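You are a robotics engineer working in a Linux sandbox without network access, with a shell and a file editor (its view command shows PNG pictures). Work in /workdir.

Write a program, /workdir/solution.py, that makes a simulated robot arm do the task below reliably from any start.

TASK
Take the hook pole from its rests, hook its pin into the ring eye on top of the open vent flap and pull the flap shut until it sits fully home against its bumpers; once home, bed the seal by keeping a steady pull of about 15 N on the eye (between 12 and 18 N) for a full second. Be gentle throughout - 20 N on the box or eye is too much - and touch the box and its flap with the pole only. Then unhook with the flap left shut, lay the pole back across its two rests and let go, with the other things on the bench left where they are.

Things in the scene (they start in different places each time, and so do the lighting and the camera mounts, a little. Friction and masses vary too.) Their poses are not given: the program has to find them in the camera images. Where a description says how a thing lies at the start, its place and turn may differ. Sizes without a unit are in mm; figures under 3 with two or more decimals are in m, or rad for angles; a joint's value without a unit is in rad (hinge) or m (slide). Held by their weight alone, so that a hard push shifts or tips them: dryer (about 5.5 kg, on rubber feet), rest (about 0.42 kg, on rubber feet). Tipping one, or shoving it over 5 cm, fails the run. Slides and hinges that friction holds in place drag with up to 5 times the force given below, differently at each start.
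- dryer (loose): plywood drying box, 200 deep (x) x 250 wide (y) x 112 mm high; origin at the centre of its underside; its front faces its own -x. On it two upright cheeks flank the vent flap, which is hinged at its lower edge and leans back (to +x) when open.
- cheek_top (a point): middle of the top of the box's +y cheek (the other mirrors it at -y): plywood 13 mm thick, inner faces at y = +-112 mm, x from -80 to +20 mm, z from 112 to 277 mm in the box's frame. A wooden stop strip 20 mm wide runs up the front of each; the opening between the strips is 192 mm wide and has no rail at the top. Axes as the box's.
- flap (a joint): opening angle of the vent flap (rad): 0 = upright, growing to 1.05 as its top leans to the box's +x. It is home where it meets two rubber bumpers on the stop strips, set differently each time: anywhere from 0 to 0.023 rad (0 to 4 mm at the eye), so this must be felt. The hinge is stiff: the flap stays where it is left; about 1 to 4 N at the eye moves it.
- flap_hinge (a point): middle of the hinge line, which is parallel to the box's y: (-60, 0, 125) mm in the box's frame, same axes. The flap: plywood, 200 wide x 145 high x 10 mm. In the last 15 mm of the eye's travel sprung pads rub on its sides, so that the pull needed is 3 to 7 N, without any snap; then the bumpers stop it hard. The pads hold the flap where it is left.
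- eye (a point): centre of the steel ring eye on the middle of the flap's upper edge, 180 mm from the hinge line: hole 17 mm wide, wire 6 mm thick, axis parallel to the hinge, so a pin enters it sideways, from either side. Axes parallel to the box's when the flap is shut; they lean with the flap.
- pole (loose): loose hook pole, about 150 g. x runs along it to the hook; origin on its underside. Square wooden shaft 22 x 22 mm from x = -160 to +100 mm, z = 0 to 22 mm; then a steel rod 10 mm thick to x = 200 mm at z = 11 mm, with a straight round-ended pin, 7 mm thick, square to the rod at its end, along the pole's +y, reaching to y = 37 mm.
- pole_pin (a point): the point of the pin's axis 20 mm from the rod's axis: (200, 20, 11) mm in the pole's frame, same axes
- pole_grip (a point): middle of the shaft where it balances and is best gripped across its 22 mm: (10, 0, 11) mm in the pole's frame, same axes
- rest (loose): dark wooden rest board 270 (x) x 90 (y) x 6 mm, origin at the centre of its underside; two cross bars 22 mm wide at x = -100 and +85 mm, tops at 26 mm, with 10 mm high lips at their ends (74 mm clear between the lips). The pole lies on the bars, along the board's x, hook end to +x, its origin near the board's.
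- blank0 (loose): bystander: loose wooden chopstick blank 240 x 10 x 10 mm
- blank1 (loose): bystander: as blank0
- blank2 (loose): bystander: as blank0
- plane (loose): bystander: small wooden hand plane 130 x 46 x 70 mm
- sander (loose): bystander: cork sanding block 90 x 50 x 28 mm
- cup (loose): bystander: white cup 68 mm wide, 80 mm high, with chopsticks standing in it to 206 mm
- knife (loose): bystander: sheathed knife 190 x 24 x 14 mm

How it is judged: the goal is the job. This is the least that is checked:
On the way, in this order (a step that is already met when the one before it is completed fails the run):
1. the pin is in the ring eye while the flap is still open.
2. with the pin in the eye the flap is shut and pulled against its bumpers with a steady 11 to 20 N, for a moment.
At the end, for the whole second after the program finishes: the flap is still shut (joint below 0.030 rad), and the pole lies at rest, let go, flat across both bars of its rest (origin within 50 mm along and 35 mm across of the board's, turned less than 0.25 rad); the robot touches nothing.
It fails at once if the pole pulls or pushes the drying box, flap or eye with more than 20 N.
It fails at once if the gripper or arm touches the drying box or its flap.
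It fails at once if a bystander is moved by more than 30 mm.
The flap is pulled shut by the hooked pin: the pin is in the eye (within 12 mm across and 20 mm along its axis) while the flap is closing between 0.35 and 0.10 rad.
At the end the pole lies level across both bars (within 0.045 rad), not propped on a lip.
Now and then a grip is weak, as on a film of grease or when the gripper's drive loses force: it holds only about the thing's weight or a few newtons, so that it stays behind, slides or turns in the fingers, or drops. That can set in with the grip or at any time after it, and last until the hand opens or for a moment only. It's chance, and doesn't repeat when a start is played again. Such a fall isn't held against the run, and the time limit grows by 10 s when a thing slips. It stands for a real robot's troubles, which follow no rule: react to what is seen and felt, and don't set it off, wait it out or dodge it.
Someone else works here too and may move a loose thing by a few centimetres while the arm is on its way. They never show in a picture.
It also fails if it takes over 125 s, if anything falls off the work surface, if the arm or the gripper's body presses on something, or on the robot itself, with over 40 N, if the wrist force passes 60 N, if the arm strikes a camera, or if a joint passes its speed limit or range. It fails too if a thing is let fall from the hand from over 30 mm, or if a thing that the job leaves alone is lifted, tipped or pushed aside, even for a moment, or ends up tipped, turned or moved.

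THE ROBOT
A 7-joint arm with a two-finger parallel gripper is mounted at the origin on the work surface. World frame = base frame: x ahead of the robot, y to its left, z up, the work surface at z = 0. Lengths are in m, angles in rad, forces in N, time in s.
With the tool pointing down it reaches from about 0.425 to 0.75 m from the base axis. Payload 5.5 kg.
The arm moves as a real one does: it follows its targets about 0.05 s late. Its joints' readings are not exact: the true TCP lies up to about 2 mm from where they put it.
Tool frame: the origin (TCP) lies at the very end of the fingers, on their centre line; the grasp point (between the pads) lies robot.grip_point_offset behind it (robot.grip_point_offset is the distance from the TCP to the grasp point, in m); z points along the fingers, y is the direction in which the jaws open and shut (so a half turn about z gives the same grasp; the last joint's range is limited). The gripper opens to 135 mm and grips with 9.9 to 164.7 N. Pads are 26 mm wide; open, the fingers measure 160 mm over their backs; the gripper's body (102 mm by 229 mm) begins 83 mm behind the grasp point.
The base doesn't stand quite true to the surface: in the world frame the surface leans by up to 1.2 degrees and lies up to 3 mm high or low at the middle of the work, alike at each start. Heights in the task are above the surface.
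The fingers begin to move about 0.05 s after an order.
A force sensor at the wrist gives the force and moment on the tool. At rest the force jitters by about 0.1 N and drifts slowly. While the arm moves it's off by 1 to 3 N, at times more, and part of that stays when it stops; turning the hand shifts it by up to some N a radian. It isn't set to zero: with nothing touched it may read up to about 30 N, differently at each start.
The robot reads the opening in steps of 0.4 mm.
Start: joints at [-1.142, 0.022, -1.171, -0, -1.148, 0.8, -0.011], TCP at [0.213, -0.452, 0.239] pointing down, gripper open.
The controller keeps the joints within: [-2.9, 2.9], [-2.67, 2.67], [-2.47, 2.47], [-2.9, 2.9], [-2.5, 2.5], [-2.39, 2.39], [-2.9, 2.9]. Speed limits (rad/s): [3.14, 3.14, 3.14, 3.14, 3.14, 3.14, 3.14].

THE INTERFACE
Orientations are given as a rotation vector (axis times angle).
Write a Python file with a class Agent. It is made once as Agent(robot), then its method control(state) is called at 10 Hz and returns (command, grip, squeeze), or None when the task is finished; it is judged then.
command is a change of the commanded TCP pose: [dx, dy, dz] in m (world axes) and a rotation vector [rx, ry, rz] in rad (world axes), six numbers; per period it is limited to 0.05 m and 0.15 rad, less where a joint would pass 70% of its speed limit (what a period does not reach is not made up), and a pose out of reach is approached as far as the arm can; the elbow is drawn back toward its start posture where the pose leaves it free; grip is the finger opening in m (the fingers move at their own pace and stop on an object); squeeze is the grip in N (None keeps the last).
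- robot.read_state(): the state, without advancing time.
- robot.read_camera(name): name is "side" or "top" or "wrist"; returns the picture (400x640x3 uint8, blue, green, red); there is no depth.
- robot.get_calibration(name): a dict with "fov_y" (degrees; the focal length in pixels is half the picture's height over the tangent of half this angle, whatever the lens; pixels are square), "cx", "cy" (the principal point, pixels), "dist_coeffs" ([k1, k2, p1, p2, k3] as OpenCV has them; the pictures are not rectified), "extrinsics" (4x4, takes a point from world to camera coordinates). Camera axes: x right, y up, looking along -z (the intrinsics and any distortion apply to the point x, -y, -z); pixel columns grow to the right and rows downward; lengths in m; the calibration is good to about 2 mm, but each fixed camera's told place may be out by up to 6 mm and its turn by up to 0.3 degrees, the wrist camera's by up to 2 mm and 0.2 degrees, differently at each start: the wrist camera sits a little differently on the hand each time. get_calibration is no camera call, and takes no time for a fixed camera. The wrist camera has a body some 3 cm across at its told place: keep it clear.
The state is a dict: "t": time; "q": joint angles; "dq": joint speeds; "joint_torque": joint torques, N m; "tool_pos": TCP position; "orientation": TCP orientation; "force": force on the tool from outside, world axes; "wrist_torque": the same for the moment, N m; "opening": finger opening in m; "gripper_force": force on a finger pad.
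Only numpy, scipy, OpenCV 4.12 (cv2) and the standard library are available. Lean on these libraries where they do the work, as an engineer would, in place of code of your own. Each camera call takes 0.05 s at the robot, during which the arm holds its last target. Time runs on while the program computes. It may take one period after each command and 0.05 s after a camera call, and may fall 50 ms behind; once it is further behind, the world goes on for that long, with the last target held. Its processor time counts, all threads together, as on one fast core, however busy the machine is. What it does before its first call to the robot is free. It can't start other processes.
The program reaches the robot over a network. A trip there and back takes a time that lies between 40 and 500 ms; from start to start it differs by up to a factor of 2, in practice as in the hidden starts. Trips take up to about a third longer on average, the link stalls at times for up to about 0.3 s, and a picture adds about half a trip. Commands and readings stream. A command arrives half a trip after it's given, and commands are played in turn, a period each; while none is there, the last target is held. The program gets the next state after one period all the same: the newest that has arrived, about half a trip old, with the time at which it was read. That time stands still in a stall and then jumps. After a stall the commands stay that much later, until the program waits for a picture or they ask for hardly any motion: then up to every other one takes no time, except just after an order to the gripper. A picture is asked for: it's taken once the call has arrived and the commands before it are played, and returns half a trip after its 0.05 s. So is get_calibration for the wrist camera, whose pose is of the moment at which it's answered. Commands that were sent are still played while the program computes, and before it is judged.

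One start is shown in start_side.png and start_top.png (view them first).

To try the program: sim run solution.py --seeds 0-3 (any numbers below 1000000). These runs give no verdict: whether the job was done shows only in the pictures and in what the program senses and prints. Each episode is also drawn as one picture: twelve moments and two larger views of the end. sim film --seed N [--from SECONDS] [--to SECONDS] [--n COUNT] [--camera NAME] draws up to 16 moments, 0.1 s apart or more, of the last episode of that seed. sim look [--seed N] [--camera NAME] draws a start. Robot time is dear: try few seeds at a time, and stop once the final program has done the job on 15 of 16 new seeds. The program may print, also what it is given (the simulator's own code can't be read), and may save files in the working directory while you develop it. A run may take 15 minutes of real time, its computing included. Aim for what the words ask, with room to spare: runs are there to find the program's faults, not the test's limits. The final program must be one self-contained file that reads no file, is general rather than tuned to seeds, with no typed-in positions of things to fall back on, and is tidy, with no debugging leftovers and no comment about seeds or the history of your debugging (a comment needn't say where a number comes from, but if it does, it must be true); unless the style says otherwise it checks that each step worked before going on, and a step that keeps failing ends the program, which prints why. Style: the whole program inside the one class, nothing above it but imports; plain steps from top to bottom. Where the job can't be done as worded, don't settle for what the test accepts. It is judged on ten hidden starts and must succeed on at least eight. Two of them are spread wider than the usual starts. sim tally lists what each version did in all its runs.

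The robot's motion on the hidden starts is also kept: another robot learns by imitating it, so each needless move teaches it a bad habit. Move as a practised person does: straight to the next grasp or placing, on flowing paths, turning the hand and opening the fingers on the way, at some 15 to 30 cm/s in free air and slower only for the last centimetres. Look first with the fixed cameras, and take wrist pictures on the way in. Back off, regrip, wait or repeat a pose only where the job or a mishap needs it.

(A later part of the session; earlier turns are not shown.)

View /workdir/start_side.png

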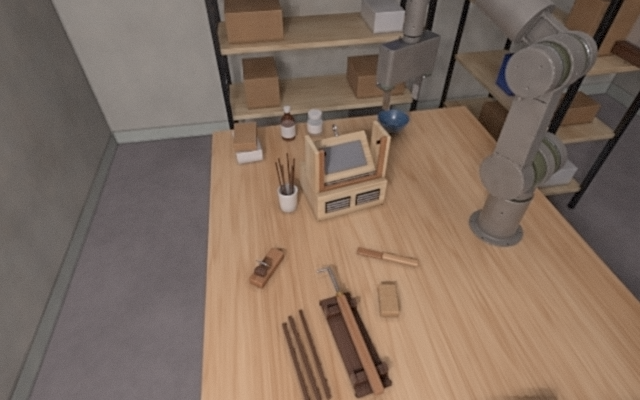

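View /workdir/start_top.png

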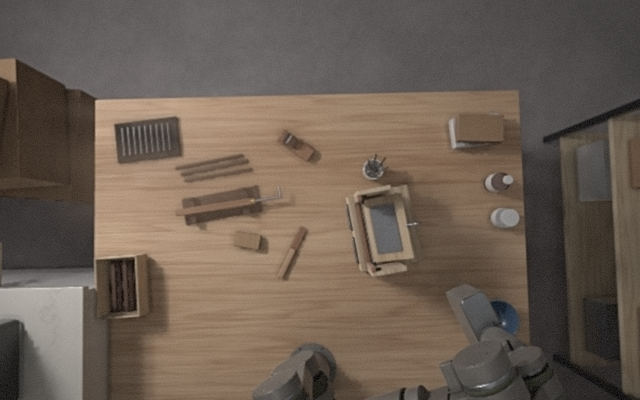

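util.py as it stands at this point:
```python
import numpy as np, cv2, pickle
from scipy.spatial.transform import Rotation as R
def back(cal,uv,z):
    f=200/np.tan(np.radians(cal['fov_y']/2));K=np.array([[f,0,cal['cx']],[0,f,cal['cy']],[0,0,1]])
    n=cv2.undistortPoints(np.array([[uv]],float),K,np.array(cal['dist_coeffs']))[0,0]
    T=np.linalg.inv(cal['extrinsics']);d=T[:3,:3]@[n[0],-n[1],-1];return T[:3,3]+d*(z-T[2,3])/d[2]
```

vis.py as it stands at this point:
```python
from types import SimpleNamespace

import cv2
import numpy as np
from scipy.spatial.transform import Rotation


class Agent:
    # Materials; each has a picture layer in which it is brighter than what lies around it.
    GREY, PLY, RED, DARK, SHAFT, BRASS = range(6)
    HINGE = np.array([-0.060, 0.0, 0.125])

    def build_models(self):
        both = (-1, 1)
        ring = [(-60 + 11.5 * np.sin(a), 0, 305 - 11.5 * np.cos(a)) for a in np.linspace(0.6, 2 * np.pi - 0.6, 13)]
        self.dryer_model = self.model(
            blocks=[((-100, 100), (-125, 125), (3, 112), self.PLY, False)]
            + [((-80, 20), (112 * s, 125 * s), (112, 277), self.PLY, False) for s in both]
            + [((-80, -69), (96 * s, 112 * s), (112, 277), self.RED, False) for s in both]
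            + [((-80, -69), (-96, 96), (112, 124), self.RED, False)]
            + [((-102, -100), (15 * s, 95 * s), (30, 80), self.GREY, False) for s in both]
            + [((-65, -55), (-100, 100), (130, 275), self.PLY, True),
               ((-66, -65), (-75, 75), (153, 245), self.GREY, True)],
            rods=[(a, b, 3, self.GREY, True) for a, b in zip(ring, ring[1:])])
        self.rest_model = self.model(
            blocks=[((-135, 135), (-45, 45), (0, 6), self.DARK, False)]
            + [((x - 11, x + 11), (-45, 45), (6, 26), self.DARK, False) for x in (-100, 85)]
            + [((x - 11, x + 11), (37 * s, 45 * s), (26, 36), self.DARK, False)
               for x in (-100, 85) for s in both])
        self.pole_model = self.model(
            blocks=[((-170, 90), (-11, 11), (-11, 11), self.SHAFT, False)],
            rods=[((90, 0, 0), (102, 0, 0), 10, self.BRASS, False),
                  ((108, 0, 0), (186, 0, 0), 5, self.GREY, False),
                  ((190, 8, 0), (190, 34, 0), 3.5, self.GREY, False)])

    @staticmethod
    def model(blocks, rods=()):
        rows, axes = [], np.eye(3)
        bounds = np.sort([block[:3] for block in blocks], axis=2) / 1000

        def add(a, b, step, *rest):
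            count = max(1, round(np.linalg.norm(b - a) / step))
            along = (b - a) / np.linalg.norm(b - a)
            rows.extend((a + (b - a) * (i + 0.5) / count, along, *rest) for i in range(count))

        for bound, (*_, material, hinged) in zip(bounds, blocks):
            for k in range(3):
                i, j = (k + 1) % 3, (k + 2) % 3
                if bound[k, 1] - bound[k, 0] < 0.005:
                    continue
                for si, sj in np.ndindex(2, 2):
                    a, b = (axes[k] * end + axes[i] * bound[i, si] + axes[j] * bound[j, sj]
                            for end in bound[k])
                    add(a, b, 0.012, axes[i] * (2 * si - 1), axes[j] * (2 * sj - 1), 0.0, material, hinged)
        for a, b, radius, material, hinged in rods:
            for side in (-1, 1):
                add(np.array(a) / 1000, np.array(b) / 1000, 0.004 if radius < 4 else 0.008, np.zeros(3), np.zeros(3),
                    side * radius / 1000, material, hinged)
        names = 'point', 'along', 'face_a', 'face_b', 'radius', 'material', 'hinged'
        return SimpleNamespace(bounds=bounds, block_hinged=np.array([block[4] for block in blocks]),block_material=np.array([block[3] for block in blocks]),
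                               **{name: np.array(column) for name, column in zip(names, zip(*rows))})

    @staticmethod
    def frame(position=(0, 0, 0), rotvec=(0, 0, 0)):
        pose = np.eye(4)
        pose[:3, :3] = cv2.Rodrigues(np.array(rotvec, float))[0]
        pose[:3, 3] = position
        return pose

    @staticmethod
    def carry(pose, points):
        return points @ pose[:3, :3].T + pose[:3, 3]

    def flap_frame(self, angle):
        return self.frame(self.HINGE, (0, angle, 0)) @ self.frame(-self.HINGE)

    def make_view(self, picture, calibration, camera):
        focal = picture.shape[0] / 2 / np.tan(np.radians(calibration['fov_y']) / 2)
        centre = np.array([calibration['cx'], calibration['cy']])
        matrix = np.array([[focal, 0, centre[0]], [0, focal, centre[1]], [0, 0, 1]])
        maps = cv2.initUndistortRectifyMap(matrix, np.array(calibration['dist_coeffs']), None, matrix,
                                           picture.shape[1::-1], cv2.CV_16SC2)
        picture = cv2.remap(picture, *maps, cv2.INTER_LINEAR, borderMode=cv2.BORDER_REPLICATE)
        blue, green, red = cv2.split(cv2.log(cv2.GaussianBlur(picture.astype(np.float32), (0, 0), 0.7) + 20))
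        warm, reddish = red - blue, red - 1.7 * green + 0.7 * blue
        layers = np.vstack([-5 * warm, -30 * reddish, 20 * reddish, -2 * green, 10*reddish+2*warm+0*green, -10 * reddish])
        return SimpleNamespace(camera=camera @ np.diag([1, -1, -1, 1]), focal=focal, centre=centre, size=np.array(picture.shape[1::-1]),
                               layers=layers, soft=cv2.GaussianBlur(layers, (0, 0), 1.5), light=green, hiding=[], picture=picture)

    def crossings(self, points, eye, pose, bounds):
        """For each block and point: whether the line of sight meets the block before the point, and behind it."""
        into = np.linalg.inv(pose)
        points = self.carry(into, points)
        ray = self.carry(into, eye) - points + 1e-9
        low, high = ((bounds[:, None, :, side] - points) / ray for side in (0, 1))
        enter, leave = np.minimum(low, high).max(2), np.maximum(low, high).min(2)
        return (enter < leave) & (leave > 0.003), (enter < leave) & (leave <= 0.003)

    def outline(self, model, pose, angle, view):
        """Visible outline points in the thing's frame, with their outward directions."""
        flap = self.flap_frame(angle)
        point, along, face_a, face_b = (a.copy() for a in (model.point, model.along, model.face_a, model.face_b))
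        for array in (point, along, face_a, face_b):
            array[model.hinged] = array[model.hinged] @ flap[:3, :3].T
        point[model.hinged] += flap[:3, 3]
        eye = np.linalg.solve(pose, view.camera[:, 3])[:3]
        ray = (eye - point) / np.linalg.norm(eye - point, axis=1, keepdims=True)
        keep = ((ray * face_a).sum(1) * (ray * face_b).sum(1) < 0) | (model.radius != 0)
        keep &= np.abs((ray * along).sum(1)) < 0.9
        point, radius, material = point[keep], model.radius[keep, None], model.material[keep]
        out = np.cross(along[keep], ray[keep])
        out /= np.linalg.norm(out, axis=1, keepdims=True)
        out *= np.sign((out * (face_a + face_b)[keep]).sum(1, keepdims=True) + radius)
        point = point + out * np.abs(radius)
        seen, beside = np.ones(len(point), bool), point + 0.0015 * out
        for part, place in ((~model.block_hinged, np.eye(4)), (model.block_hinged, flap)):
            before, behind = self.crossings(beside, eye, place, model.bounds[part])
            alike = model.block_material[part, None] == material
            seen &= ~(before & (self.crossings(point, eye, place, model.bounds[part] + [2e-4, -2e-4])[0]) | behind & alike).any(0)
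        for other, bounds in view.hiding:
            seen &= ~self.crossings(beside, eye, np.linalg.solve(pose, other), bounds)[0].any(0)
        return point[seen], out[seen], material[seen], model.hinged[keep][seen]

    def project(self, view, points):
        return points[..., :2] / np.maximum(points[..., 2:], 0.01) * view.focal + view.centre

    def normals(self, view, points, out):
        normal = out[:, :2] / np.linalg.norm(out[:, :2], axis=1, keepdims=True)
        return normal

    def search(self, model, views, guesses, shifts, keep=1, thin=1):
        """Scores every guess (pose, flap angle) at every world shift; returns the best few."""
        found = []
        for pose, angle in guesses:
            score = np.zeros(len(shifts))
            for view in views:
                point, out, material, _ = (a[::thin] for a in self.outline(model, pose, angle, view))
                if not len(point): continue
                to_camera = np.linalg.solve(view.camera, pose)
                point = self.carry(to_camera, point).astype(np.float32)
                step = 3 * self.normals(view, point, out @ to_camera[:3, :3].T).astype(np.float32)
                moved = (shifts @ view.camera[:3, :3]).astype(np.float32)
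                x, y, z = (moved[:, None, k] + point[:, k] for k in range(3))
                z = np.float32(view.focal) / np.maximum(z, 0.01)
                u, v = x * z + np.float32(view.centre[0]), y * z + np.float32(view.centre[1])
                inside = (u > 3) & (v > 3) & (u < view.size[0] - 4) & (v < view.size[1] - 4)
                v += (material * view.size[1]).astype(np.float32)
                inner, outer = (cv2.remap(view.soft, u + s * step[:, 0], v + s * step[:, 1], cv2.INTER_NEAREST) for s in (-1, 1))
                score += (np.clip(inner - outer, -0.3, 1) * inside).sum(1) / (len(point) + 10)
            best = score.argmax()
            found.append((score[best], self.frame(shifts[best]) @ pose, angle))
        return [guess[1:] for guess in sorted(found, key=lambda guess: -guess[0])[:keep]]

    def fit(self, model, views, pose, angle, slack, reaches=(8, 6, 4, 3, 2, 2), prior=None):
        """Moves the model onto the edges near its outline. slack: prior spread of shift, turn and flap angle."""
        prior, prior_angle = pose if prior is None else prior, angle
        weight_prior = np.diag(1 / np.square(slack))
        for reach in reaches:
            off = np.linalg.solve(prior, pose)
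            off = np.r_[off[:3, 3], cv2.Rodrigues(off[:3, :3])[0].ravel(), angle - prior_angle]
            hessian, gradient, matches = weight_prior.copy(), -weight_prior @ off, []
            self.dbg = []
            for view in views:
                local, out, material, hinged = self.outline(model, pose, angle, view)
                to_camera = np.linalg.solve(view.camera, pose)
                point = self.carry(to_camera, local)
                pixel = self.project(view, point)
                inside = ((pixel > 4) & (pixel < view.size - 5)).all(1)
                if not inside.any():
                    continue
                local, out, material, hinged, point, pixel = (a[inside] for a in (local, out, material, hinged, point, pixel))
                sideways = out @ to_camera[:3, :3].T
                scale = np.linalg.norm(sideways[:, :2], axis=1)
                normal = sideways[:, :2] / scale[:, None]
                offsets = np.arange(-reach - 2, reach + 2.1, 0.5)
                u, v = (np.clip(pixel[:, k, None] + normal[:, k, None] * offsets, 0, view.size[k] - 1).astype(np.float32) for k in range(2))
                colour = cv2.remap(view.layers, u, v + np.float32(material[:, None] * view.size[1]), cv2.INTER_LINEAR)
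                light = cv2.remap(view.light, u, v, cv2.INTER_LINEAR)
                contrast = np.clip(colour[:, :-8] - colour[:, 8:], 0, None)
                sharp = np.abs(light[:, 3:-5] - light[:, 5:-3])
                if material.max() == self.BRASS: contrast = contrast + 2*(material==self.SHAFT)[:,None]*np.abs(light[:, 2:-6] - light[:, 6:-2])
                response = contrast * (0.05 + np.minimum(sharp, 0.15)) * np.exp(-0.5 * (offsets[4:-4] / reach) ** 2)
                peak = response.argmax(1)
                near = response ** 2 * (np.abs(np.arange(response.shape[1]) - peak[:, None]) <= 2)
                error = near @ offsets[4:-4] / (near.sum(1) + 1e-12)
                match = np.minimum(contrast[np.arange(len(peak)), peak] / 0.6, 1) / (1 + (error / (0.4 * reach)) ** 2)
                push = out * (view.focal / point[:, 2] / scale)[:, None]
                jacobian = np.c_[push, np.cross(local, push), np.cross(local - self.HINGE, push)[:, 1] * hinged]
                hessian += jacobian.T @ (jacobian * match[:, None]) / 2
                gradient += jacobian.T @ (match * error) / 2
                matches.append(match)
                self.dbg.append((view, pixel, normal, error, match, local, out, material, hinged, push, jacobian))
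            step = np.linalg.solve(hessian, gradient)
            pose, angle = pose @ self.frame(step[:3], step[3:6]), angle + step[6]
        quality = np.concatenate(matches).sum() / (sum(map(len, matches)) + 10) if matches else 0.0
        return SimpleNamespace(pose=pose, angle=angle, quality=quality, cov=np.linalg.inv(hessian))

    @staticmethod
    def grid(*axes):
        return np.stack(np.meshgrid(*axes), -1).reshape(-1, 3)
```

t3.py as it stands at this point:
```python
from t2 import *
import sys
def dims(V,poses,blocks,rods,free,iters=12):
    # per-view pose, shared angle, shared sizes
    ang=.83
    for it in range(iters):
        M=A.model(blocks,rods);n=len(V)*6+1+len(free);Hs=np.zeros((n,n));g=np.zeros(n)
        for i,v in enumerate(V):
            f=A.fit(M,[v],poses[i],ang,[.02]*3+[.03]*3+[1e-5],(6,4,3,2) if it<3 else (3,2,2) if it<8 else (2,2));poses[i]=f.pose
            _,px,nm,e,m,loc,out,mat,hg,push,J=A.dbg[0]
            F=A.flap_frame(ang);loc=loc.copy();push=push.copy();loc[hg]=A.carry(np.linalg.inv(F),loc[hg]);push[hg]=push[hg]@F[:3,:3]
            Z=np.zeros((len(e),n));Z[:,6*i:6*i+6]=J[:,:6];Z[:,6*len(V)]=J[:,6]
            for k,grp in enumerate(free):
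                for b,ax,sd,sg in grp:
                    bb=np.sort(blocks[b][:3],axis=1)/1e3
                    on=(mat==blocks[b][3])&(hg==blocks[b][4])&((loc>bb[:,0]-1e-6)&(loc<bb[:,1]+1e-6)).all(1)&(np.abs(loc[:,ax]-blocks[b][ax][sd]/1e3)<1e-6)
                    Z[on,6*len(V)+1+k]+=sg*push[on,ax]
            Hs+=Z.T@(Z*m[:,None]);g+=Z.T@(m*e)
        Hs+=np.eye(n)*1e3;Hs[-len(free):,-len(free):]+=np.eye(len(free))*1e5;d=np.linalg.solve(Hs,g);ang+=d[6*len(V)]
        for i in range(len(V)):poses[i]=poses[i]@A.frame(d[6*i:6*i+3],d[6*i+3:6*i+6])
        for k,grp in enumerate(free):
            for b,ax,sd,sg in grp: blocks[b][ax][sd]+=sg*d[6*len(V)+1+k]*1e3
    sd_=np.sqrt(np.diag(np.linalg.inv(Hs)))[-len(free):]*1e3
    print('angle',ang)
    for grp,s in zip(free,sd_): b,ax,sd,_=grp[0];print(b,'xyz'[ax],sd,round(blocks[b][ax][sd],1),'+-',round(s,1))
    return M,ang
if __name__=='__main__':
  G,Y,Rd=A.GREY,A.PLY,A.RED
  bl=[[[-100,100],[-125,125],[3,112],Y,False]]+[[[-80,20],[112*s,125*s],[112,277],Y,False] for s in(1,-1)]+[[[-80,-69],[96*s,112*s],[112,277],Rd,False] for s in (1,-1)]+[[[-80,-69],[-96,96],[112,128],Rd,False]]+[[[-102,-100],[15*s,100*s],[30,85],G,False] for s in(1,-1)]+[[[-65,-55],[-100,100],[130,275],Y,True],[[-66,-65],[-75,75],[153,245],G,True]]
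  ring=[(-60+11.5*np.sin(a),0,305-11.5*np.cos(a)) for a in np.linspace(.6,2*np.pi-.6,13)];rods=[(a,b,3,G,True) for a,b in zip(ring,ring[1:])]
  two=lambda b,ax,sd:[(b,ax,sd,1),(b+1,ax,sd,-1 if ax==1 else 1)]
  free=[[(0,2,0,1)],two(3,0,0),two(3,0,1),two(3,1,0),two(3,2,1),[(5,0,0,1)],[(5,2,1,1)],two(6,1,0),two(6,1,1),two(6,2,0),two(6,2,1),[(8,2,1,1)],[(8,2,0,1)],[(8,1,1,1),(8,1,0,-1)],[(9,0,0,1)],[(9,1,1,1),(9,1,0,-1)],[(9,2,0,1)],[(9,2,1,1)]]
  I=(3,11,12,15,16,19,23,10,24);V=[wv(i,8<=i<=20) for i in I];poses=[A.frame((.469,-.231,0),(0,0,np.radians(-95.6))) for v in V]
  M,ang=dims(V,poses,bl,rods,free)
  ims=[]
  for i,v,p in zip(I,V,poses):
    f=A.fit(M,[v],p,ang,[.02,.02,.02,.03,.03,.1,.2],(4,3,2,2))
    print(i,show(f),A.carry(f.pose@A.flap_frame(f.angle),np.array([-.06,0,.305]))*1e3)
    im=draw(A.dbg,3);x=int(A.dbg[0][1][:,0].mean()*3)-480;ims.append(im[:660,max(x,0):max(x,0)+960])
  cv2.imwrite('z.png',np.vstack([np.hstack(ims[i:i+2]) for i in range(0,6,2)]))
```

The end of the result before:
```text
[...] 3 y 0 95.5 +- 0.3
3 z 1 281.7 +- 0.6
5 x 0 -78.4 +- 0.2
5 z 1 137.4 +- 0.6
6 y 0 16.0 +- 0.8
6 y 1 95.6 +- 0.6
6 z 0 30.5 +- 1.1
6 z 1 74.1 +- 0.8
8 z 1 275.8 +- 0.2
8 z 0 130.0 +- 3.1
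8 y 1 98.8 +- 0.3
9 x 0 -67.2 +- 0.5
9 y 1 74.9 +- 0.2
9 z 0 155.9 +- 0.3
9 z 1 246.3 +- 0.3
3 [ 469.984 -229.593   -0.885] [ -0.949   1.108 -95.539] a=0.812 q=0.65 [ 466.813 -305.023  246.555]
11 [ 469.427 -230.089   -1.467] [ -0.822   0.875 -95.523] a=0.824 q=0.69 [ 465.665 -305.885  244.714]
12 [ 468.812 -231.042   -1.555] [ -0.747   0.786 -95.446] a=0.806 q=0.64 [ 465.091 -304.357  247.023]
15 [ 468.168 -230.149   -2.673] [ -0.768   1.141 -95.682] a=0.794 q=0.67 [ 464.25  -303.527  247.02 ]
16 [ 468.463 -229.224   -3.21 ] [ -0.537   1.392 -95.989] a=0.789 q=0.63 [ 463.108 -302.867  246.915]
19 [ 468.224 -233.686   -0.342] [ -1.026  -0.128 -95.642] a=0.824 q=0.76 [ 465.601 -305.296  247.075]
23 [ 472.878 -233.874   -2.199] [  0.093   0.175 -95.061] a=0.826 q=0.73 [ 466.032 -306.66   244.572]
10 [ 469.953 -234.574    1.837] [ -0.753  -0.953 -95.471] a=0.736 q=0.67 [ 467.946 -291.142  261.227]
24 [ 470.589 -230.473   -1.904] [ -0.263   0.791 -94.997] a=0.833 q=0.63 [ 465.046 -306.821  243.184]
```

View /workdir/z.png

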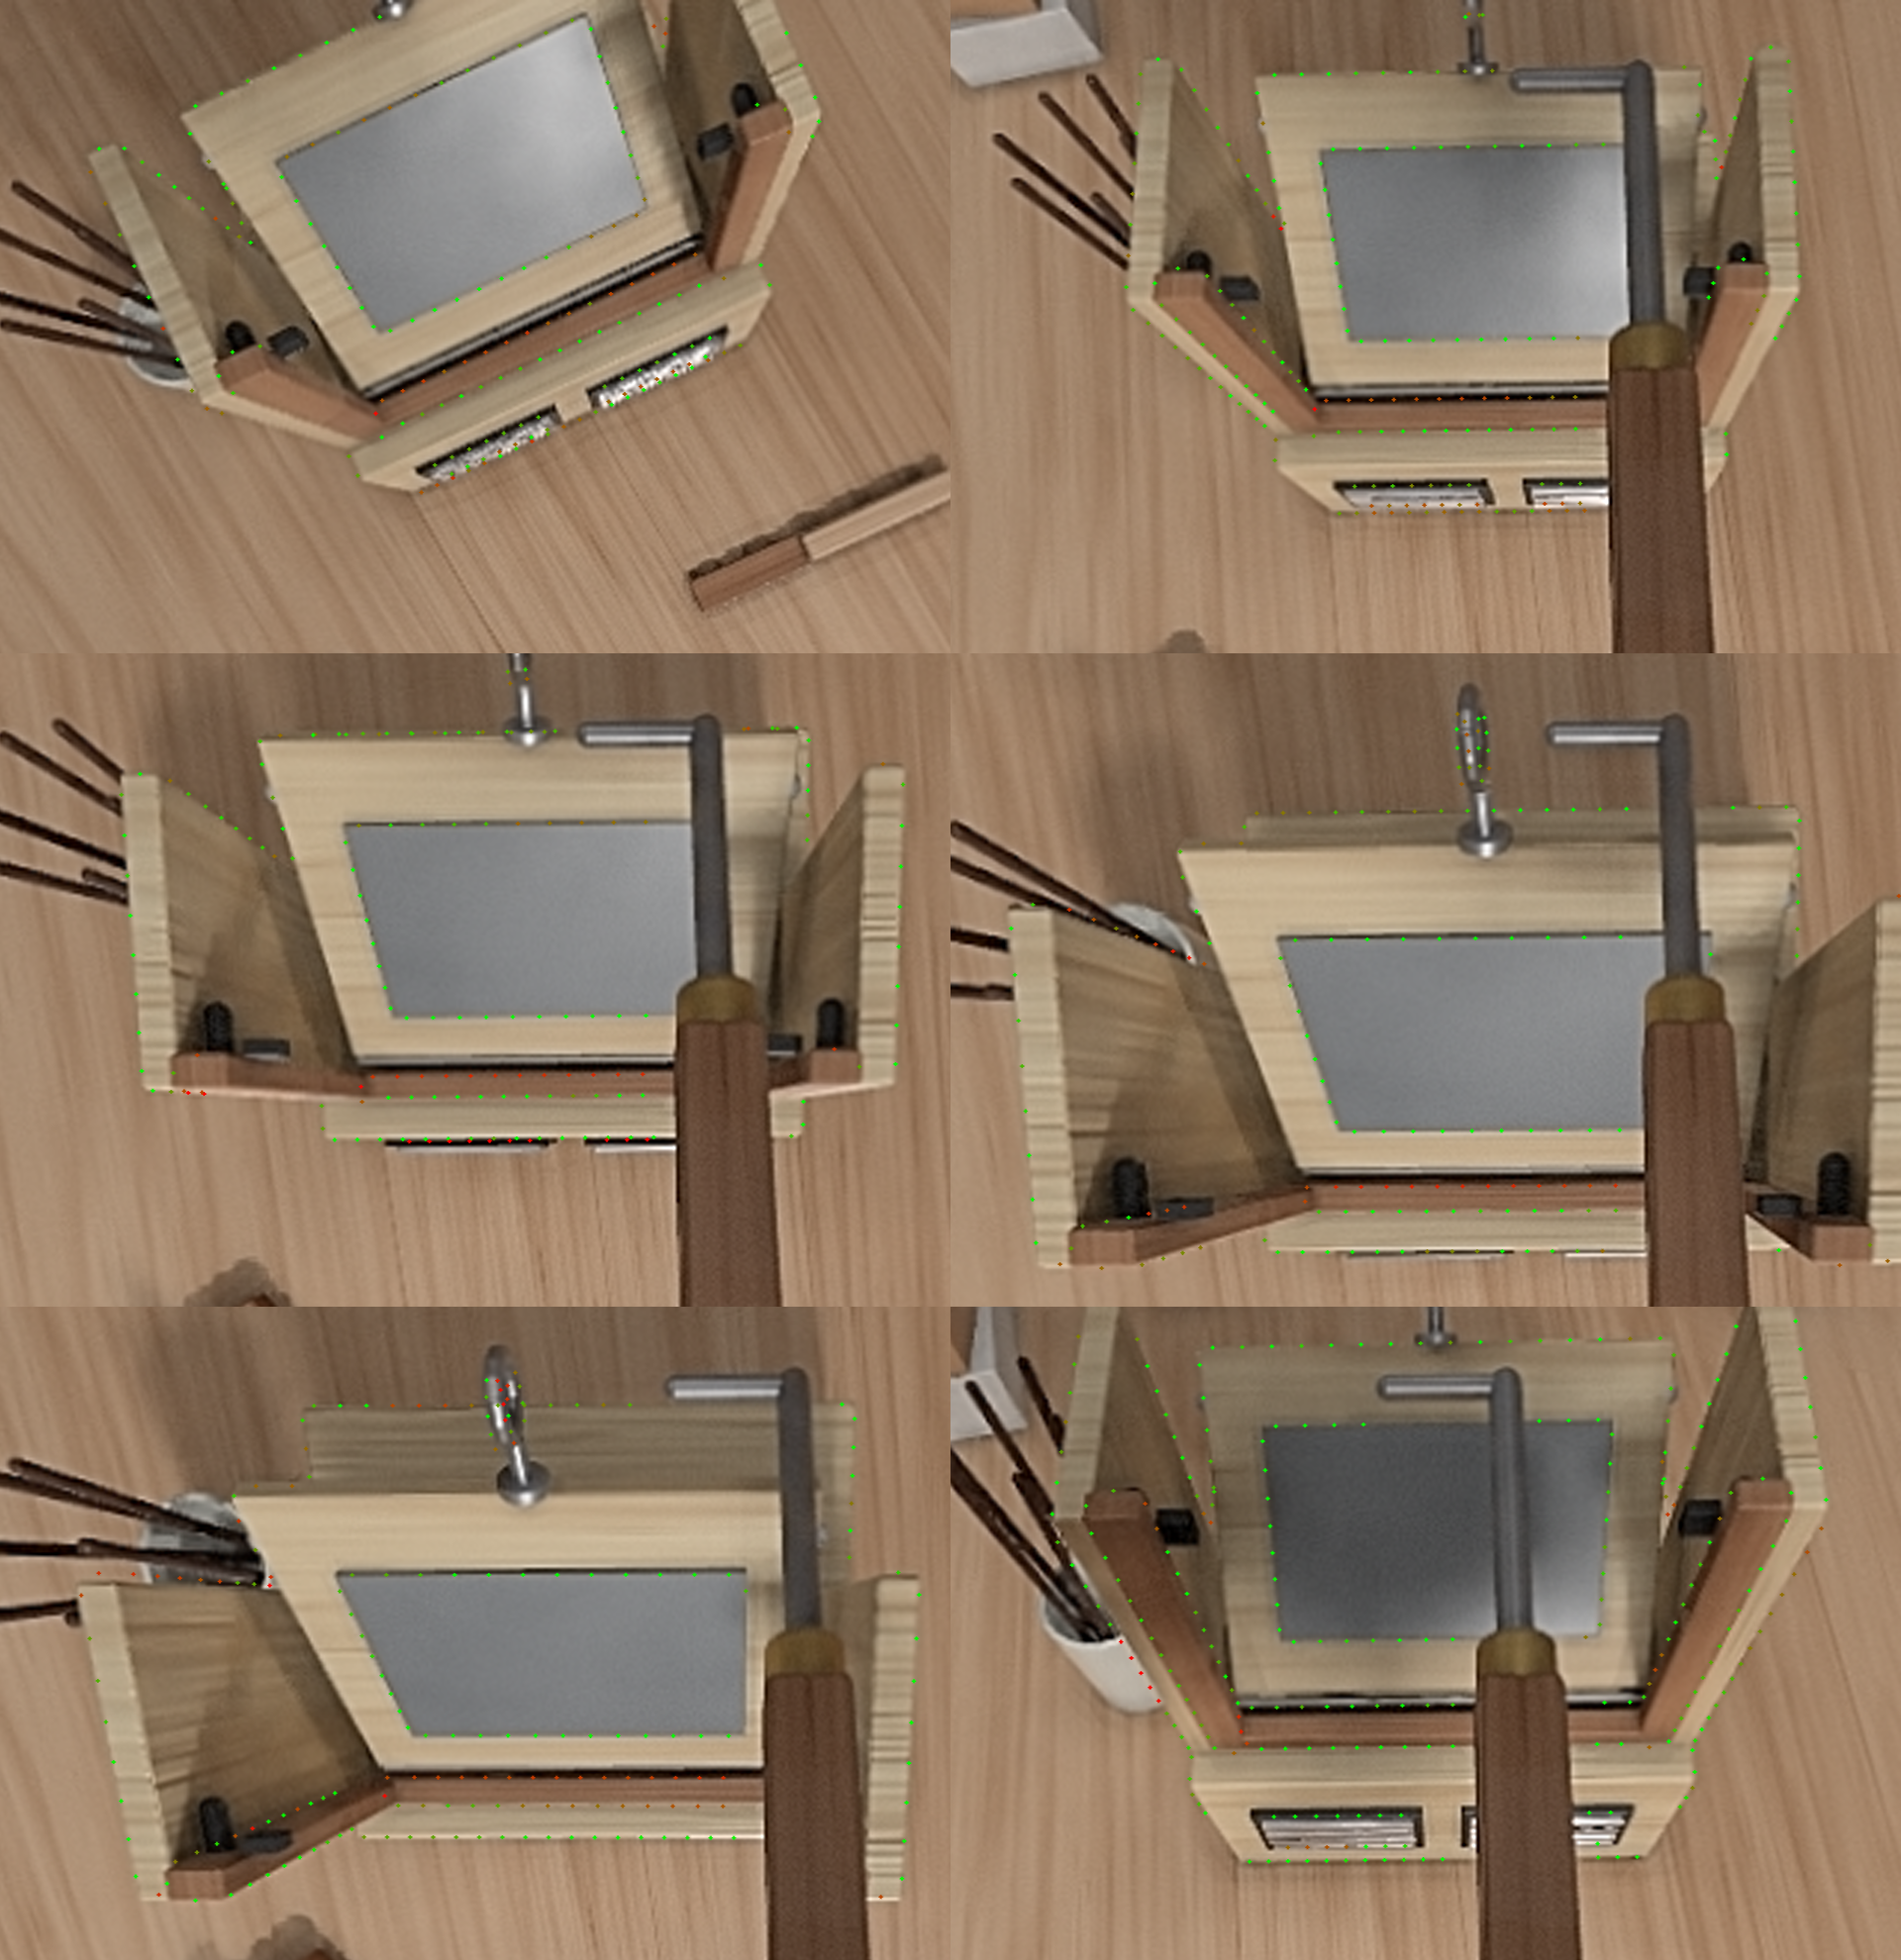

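```bash
cd /workdir; python3 - <<'E'
s=open('vis.py').read()
a=s.index("                light = cv2.remap(view.light");b=s.index("                peak = response.argmax(1)")
s=s[:a]+'''                light = cv2.remap(view.light, u, v, cv2.INTER_LINEAR)
                contrast = np.clip(colour[:, :-8] - colour[:, 8:], 0, 1)
                sharp = np.linalg.norm(light[:, 3:-5] - light[:, 5:-3], axis=2)
                response = contrast * sharp * np.exp(-0.5 * (offsets[4:-4] / reach) ** 2)
'''+s[b:]
s=s.replace("        blue, green, red = cv2.split(cv2.log(cv2.GaussianBlur(picture.astype(np.float32), (0, 0), 0.7) + 20))","        smooth = cv2.GaussianBlur(picture.astype(np.float32), (0, 0), 0.7)\n        blue, green, red = cv2.split(cv2.log(smooth + 20))")
s=s.replace("light=green","light=cv2.transform(smooth, np.array([[0.11, 0.59, 0.3], [-1, 0, 1], [2, -4.8, 2.8]]))")
s=s.replace("near = response ** 2 * (","near = np.maximum(response - 0.5 * response.max(1, keepdims=True), 0) * (").replace("peak[:, None]) <= 2)","peak[:, None]) <= 3)")
open('vis.py','w').write(s)
s=open('t3.py').read()
s=s.replace("[112,128],Rd","[112,130],Rd").replace("two(3,2,1),","").replace("[(0,2,0,1)],","").replace("[(8,2,0,1)],","")
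open('t3.py','w').write(s)
E
python3 t3.py
```

View /workdir/z.png

```text
angle 0.8227798256825581
3 x 0 -80.9 +- 0.3
3 x 1 -68.1 +- 0.3
3 y 0 97.1 +- 0.3
5 x 0 -78.4 +- 0.2
5 z 1 136.7 +- 0.6
6 y 0 15.6 +- 0.8
6 y 1 95.5 +- 0.6
6 z 0 31.3 +- 1.0
6 z 1 84.8 +- 0.7
8 z 1 275.5 +- 0.2
8 y 1 99.2 +- 0.3
9 x 0 -67.8 +- 0.5
9 y 1 75.2 +- 0.2
9 z 0 155.9 +- 0.3
9 z 1 246.7 +- 0.3
3 [ 469.675 -229.759   -2.215] [ -0.992   1.23  -95.466] a=0.827 q=0.69 [ 466.523 -307.561  243.005]
11 [ 469.113 -229.923   -1.707] [ -0.874   0.911 -95.622] a=0.824 q=0.71 [ 465.412 -305.994  244.302]
12 [ 469.012 -229.817   -2.937] [ -0.774   1.12  -95.459] a=0.820 q=0.63 [ 465.073 -306.226  243.391]
15 [ 467.977 -230.879   -2.64 ] [ -0.861   0.823 -95.473] a=0.820 q=0.67 [ 464.509 -306.109  244.012]
16 [ 467.382 -229.395   -2.763] [ -0.892   1.203 -95.745] a=0.813 q=0.64 [ 463.637 -305.295  244.446]
19 [ 467.968 -232.829   -0.515] [ -1.106   0.271 -95.647] a=0.826 q=0.74 [ 465.478 -306.47   246.078]
23 [ 472.139 -232.709   -2.929] [ -0.346   0.676 -95.305] a=0.835 q=0.72 [ 466.564 -308.8    242.048]
10 [ 469.896 -233.919    0.765] [ -0.787  -0.756 -95.465] a=0.820 q=0.68 [ 466.781 -302.232  249.497]
24 [ 470.513 -231.459   -2.891] [ -0.437   0.623 -95.141] a=0.836 q=0.63 [ 465.55  -307.543  241.962]
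```

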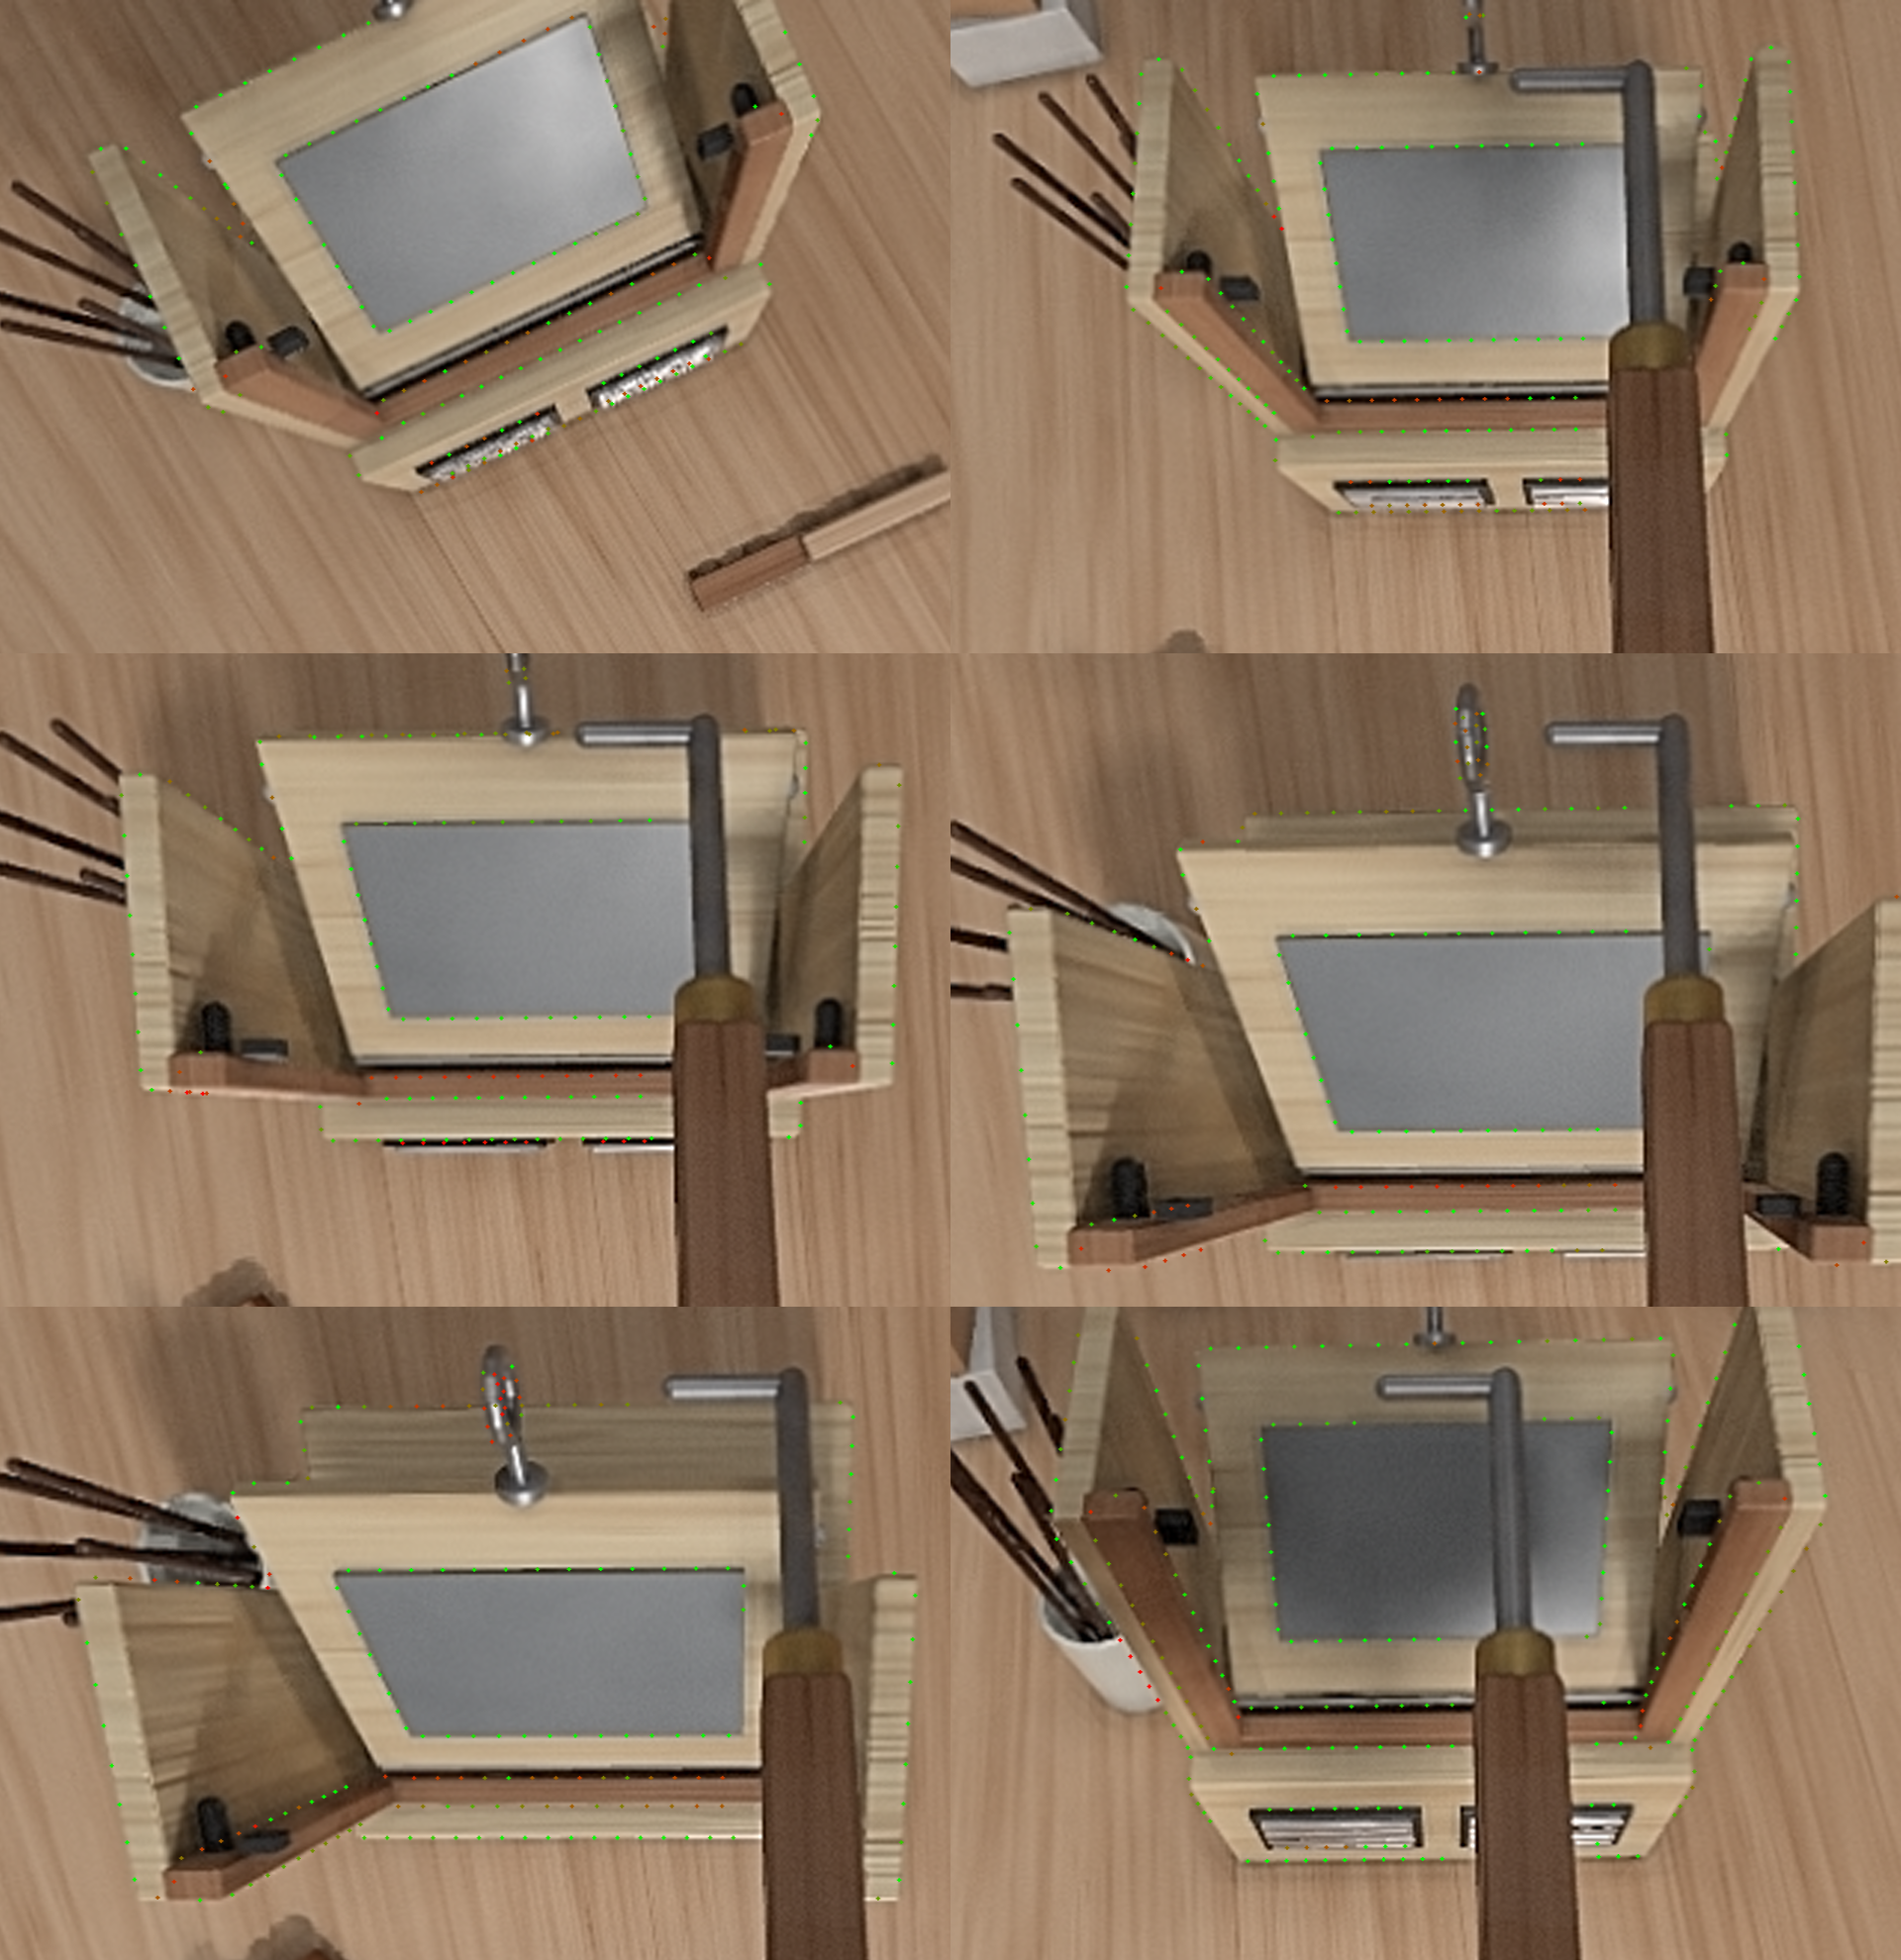

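```bash
cd /workdir; python3 -c "
from util import *
E=lambda *a:R.from_euler(*a,degrees=True)
def reach(Rp,grip,beta=35):
    z=Rp.apply([np.sin(np.radians(beta)),0,-np.cos(np.radians(beta))]);return np.linalg.norm(grip-.4035*z-[0,0,.2785])
for x,y in [(.42,-.2),(.5,-.15),(.56,-.12),(.63,-.11),(.66,-.2)]:
  for yaw in (-55,-90,-105,-125):
    B=E('z',yaw);o=[]
    for al,ro,yw in [(3,0,0),(3,12,0),(3,24,0),(3,24,12),(15,24,0)]:
      P=B*E('ZYX',[yw,al,ro]);g=np.array([x,y,0])+B.apply([-.07,0,.305])-P.apply([.19,.02,0]);o.append(round(reach(P,g),3))
    print(x,y,yaw,np.array(o))
for x,y in [(.5,.36),(.56,.35),(.6,.15),(.62,.3),(.62,.38)]:
  for yaw in (-70,-90,-110,-120):
    print('rest',x,y,yaw,np.round([reach(E('z',yaw),np.array([x,y,.04+h]),b) for h,b in [(0,35),(.13,35),(.3,35),(0,25),(0,15)]],3))
"
```

```text
0.42 -0.2 -55 [0.438 0.399 0.358 0.343 0.426]
0.42 -0.2 -90 [0.615 0.566 0.514 0.455 0.536]
0.42 -0.2 -105 [0.697 0.65  0.602 0.538 0.607]
0.42 -0.2 -125 [0.799 0.759 0.718 0.656 0.706]
0.5 -0.15 -55 [0.489 0.441 0.388 0.354 0.453]
0.5 -0.15 -90 [0.692 0.64  0.586 0.519 0.6  ]
0.5 -0.15 -105 [0.778 0.73  0.682 0.613 0.679]
0.5 -0.15 -125 [0.881 0.841 0.802 0.738 0.783]
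0.56 -0.12 -55 [0.532 0.478 0.42  0.376 0.482]
0.56 -0.12 -90 [0.748 0.695 0.64  0.568 0.649]
0.56 -0.12 -105 [0.837 0.789 0.74  0.668 0.733]
0.56 -0.12 -125 [0.941 0.902 0.863 0.797 0.84 ]
0.63 -0.11 -55 [0.576 0.518 0.456 0.407 0.518]
0.63 -0.11 -90 [0.805 0.749 0.692 0.616 0.699]
0.63 -0.11 -105 [0.897 0.847 0.797 0.722 0.787]
0.63 -0.11 -125 [1.005 0.965 0.925 0.857 0.9  ]
0.66 -0.2 -55 [0.559 0.504 0.443 0.407 0.52 ]
0.66 -0.2 -90 [0.792 0.733 0.671 0.595 0.688]
0.66 -0.2 -105 [0.892 0.837 0.781 0.703 0.779]
0.66 -0.2 -125 [1.01  0.965 0.92  0.847 0.899]
rest 0.5 0.36 -70 [0.72  0.748 0.815 0.694 0.67 ]
rest 0.5 0.36 -90 [0.78  0.806 0.868 0.74  0.699]
rest 0.5 0.36 -110 [0.823 0.847 0.907 0.774 0.721]
rest 0.5 0.36 -120 [0.838 0.862 0.92  0.785 0.729]
rest 0.56 0.35 -70 [0.749 0.776 0.841 0.727 0.706]
rest 0.56 0.35 -90 [0.812 0.837 0.897 0.775 0.737]
rest 0.56 0.35 -110 [0.86  0.883 0.94  0.812 0.761]
rest 0.56 0.35 -120 [0.876 0.899 0.956 0.825 0.769]
rest 0.6 0.15 -70 [0.644 0.675 0.748 0.637 0.635]
rest 0.6 0.15 -90 [0.717 0.745 0.812 0.692 0.669]
rest 0.6 0.15 -110 [0.778 0.803 0.866 0.739 0.699]
rest 0.6 0.15 -120 [0.802 0.827 0.888 0.758 0.711]
rest 0.62 0.3 -70 [0.754 0.781 0.845 0.737 0.723]
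rest 0.62 0.3 -90 [0.822 0.846 0.906 0.789 0.756]
rest 0.62 0.3 -110 [0.875 0.898 0.954 0.83  0.782]
rest 0.62 0.3 -120 [0.895 0.917 0.972 0.845 0.792]
rest 0.62 0.38 -70 [0.811 0.836 0.896 0.79  0.77 ]
rest 0.62 0.38 -90 [0.876 0.899 0.955 0.839 0.801]
rest 0.62 0.38 -110 [0.924 0.946 1.    0.876 0.826]
rest 0.62 0.38 -120 [0.942 0.963 1.016 0.89  0.834]
```

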